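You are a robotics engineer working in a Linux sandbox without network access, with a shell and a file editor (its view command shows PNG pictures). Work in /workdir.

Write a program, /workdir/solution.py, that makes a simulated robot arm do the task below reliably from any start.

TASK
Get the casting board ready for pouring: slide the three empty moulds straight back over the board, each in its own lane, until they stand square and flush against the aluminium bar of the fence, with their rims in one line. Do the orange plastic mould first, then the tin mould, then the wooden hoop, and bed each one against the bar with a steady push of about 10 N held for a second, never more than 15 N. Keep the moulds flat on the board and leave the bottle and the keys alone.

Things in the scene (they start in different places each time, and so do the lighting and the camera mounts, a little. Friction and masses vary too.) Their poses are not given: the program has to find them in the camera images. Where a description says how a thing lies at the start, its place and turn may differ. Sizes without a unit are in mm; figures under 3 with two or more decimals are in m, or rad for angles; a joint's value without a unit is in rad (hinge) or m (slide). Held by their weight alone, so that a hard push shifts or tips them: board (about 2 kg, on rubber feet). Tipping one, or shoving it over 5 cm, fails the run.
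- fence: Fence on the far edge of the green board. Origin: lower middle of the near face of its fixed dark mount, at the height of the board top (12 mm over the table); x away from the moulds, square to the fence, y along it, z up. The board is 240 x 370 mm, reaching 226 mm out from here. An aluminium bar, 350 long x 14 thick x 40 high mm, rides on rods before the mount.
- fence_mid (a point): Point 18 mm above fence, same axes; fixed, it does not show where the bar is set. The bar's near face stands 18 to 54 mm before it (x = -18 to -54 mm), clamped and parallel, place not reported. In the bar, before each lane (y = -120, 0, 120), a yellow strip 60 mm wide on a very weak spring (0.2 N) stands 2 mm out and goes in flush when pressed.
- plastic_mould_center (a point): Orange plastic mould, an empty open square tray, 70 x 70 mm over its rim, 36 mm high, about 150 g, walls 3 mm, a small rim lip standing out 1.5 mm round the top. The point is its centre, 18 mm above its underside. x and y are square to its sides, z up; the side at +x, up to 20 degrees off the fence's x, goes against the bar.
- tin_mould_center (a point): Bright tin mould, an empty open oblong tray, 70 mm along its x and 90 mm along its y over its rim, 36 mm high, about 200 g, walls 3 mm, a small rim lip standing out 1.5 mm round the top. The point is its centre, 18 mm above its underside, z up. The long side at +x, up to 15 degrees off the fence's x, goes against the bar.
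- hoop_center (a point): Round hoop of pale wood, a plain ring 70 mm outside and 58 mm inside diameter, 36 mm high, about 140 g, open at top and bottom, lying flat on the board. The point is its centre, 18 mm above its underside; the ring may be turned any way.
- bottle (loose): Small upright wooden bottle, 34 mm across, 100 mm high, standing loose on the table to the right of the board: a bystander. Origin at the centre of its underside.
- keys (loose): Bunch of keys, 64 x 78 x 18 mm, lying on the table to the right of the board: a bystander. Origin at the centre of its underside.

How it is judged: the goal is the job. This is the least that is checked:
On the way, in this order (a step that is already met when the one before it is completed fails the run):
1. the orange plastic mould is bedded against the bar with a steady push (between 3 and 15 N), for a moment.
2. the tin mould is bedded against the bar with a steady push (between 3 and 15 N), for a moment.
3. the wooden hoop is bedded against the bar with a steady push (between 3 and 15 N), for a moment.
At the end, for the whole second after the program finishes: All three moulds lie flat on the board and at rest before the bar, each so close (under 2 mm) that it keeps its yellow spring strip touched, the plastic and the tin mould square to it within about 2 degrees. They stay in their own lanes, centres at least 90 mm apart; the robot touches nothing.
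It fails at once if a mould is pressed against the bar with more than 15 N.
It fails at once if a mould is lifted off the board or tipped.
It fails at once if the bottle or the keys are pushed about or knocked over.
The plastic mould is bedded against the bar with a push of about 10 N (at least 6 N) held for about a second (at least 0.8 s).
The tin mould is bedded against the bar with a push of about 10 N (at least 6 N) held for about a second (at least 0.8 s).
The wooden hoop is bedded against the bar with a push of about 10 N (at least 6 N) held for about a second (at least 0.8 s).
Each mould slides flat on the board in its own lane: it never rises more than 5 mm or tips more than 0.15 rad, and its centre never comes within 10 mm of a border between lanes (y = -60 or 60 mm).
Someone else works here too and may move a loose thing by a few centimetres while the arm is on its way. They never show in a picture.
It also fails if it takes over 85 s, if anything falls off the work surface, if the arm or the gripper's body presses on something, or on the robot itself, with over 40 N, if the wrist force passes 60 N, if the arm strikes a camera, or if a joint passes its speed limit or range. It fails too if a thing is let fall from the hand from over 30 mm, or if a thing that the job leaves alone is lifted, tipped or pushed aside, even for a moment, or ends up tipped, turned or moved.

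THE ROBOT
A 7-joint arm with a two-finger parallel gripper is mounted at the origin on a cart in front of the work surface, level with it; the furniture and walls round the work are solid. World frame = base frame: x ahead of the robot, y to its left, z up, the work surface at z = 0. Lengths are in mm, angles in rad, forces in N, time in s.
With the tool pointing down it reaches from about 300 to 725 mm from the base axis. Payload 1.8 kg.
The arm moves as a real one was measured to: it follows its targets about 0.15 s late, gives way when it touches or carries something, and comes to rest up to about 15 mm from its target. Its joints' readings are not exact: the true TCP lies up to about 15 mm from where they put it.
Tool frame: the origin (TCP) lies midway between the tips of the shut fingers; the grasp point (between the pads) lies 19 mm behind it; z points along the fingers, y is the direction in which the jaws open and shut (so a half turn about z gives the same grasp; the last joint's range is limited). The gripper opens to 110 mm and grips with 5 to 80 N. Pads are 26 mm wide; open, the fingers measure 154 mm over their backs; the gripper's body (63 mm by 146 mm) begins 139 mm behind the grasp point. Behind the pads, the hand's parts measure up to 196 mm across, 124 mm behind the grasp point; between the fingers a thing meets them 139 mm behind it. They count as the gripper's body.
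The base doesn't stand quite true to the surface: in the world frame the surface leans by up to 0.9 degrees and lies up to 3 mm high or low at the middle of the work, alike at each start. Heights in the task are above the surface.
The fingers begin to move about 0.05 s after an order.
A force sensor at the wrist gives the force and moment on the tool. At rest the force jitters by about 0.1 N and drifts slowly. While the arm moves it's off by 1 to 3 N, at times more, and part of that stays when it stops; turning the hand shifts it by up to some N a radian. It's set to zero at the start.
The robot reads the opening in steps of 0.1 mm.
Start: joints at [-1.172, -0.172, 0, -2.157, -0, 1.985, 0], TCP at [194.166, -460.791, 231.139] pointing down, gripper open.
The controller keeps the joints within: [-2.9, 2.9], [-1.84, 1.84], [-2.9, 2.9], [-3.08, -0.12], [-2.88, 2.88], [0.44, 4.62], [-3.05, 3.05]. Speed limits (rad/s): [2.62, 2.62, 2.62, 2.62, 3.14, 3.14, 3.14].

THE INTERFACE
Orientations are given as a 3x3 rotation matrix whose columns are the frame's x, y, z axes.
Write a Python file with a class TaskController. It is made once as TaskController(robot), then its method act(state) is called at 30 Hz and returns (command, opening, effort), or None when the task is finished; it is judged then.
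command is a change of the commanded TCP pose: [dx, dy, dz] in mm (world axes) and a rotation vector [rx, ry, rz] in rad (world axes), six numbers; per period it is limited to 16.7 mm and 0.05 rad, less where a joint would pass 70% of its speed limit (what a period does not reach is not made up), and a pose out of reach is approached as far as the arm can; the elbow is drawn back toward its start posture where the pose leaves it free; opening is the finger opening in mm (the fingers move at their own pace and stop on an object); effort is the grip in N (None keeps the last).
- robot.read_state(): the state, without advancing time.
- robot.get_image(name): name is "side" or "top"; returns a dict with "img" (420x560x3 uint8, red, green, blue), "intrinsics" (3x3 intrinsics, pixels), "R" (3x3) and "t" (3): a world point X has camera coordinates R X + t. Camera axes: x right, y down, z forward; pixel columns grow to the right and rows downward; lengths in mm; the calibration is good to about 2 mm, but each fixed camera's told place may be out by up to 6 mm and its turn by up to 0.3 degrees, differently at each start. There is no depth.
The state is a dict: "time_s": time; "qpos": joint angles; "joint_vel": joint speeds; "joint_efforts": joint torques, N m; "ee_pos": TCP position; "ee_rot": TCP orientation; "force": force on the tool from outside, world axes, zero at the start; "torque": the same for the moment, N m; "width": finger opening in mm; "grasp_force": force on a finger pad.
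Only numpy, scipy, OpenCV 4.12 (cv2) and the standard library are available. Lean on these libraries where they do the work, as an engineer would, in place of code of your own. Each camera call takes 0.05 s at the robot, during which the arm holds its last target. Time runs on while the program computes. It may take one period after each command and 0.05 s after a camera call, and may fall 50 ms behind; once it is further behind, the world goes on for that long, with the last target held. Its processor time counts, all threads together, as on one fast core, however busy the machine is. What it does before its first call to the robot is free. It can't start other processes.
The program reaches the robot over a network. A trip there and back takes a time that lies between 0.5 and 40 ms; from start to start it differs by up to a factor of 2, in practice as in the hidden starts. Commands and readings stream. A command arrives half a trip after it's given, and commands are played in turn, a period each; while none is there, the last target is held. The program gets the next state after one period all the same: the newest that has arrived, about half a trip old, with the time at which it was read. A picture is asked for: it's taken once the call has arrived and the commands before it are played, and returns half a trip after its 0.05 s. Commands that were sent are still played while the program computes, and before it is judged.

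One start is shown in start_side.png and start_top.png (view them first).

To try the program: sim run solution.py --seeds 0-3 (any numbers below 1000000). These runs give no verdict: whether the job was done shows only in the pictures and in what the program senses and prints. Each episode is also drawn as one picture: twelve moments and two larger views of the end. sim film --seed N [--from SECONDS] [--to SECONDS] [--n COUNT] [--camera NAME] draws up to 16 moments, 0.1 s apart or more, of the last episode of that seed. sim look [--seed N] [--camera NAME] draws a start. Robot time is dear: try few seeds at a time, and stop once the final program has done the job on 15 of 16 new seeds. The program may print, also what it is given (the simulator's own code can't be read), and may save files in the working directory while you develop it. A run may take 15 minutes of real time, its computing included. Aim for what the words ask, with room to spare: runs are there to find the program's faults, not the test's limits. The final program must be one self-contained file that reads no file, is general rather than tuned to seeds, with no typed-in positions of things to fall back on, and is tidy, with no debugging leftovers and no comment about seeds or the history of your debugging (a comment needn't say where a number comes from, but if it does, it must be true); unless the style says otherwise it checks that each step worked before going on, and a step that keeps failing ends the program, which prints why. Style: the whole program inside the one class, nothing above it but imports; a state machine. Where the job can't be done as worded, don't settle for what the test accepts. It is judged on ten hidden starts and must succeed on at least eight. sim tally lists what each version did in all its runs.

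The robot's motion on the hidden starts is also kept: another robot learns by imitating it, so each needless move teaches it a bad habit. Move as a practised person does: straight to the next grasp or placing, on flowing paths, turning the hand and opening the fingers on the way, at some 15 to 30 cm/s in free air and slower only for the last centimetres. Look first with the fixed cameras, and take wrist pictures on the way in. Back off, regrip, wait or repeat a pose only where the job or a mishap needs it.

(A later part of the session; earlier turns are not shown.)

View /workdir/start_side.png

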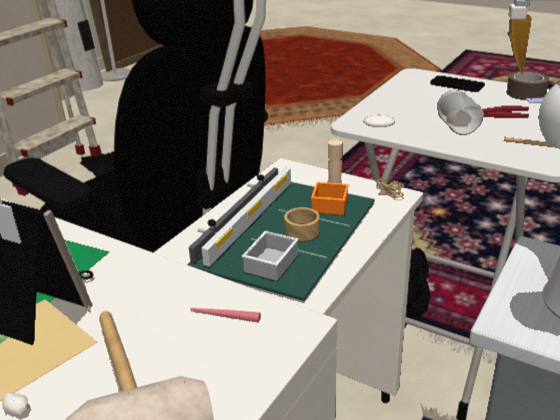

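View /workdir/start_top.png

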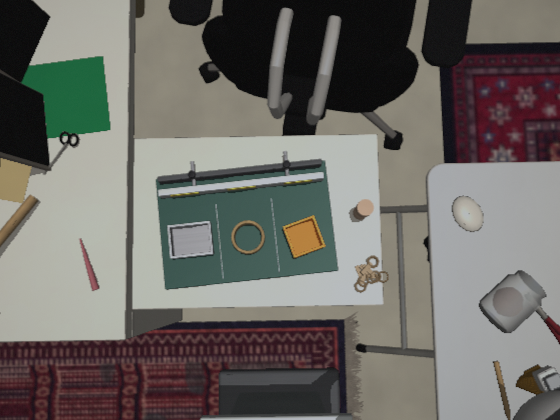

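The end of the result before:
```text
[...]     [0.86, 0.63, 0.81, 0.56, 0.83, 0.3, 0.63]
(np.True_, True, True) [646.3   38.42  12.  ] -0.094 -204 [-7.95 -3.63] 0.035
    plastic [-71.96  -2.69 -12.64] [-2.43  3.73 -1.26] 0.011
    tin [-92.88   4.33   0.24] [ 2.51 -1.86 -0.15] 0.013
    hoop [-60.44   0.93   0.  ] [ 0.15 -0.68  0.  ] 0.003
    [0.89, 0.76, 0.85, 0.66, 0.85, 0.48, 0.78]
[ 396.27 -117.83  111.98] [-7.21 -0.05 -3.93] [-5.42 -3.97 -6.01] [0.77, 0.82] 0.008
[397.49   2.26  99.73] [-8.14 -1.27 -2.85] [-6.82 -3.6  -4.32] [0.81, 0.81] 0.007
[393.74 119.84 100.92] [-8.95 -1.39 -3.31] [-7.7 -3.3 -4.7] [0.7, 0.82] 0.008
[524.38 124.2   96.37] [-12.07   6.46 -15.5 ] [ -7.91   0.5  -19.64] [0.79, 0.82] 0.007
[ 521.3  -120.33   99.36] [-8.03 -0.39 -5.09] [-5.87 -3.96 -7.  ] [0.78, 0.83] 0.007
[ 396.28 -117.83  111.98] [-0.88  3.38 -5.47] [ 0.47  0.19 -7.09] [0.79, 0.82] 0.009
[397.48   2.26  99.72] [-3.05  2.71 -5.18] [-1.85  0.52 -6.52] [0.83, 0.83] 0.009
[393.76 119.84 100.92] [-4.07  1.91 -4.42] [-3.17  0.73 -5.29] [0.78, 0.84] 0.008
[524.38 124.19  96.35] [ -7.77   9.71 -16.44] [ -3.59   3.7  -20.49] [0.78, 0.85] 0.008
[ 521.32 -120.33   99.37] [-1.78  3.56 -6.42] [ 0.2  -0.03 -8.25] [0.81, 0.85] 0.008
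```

View /workdir/S.png

View /workdir/T.png

```bash
cd /workdir; cat > v4.py <<'E'
import pickle,glob,cv2,numpy as np
L=[]
for f in sorted(glob.glob('data/g*.pkl')):
    I=pickle.load(open(f,'rb'))['side']['img'][150:320,170:390].astype(np.float32)
    r=np.log((I[...,0]+8)/(I[...,1]+8))
    L.append(cv2.resize(np.clip(r*200+128,0,255).astype(np.uint8),None,fx=2,fy=2))
cv2.imwrite('z.png',np.vstack([np.hstack(L[i:i+4]) for i in range(0,12,4)]))
E
python3 v4.py
```

View /workdir/z.png

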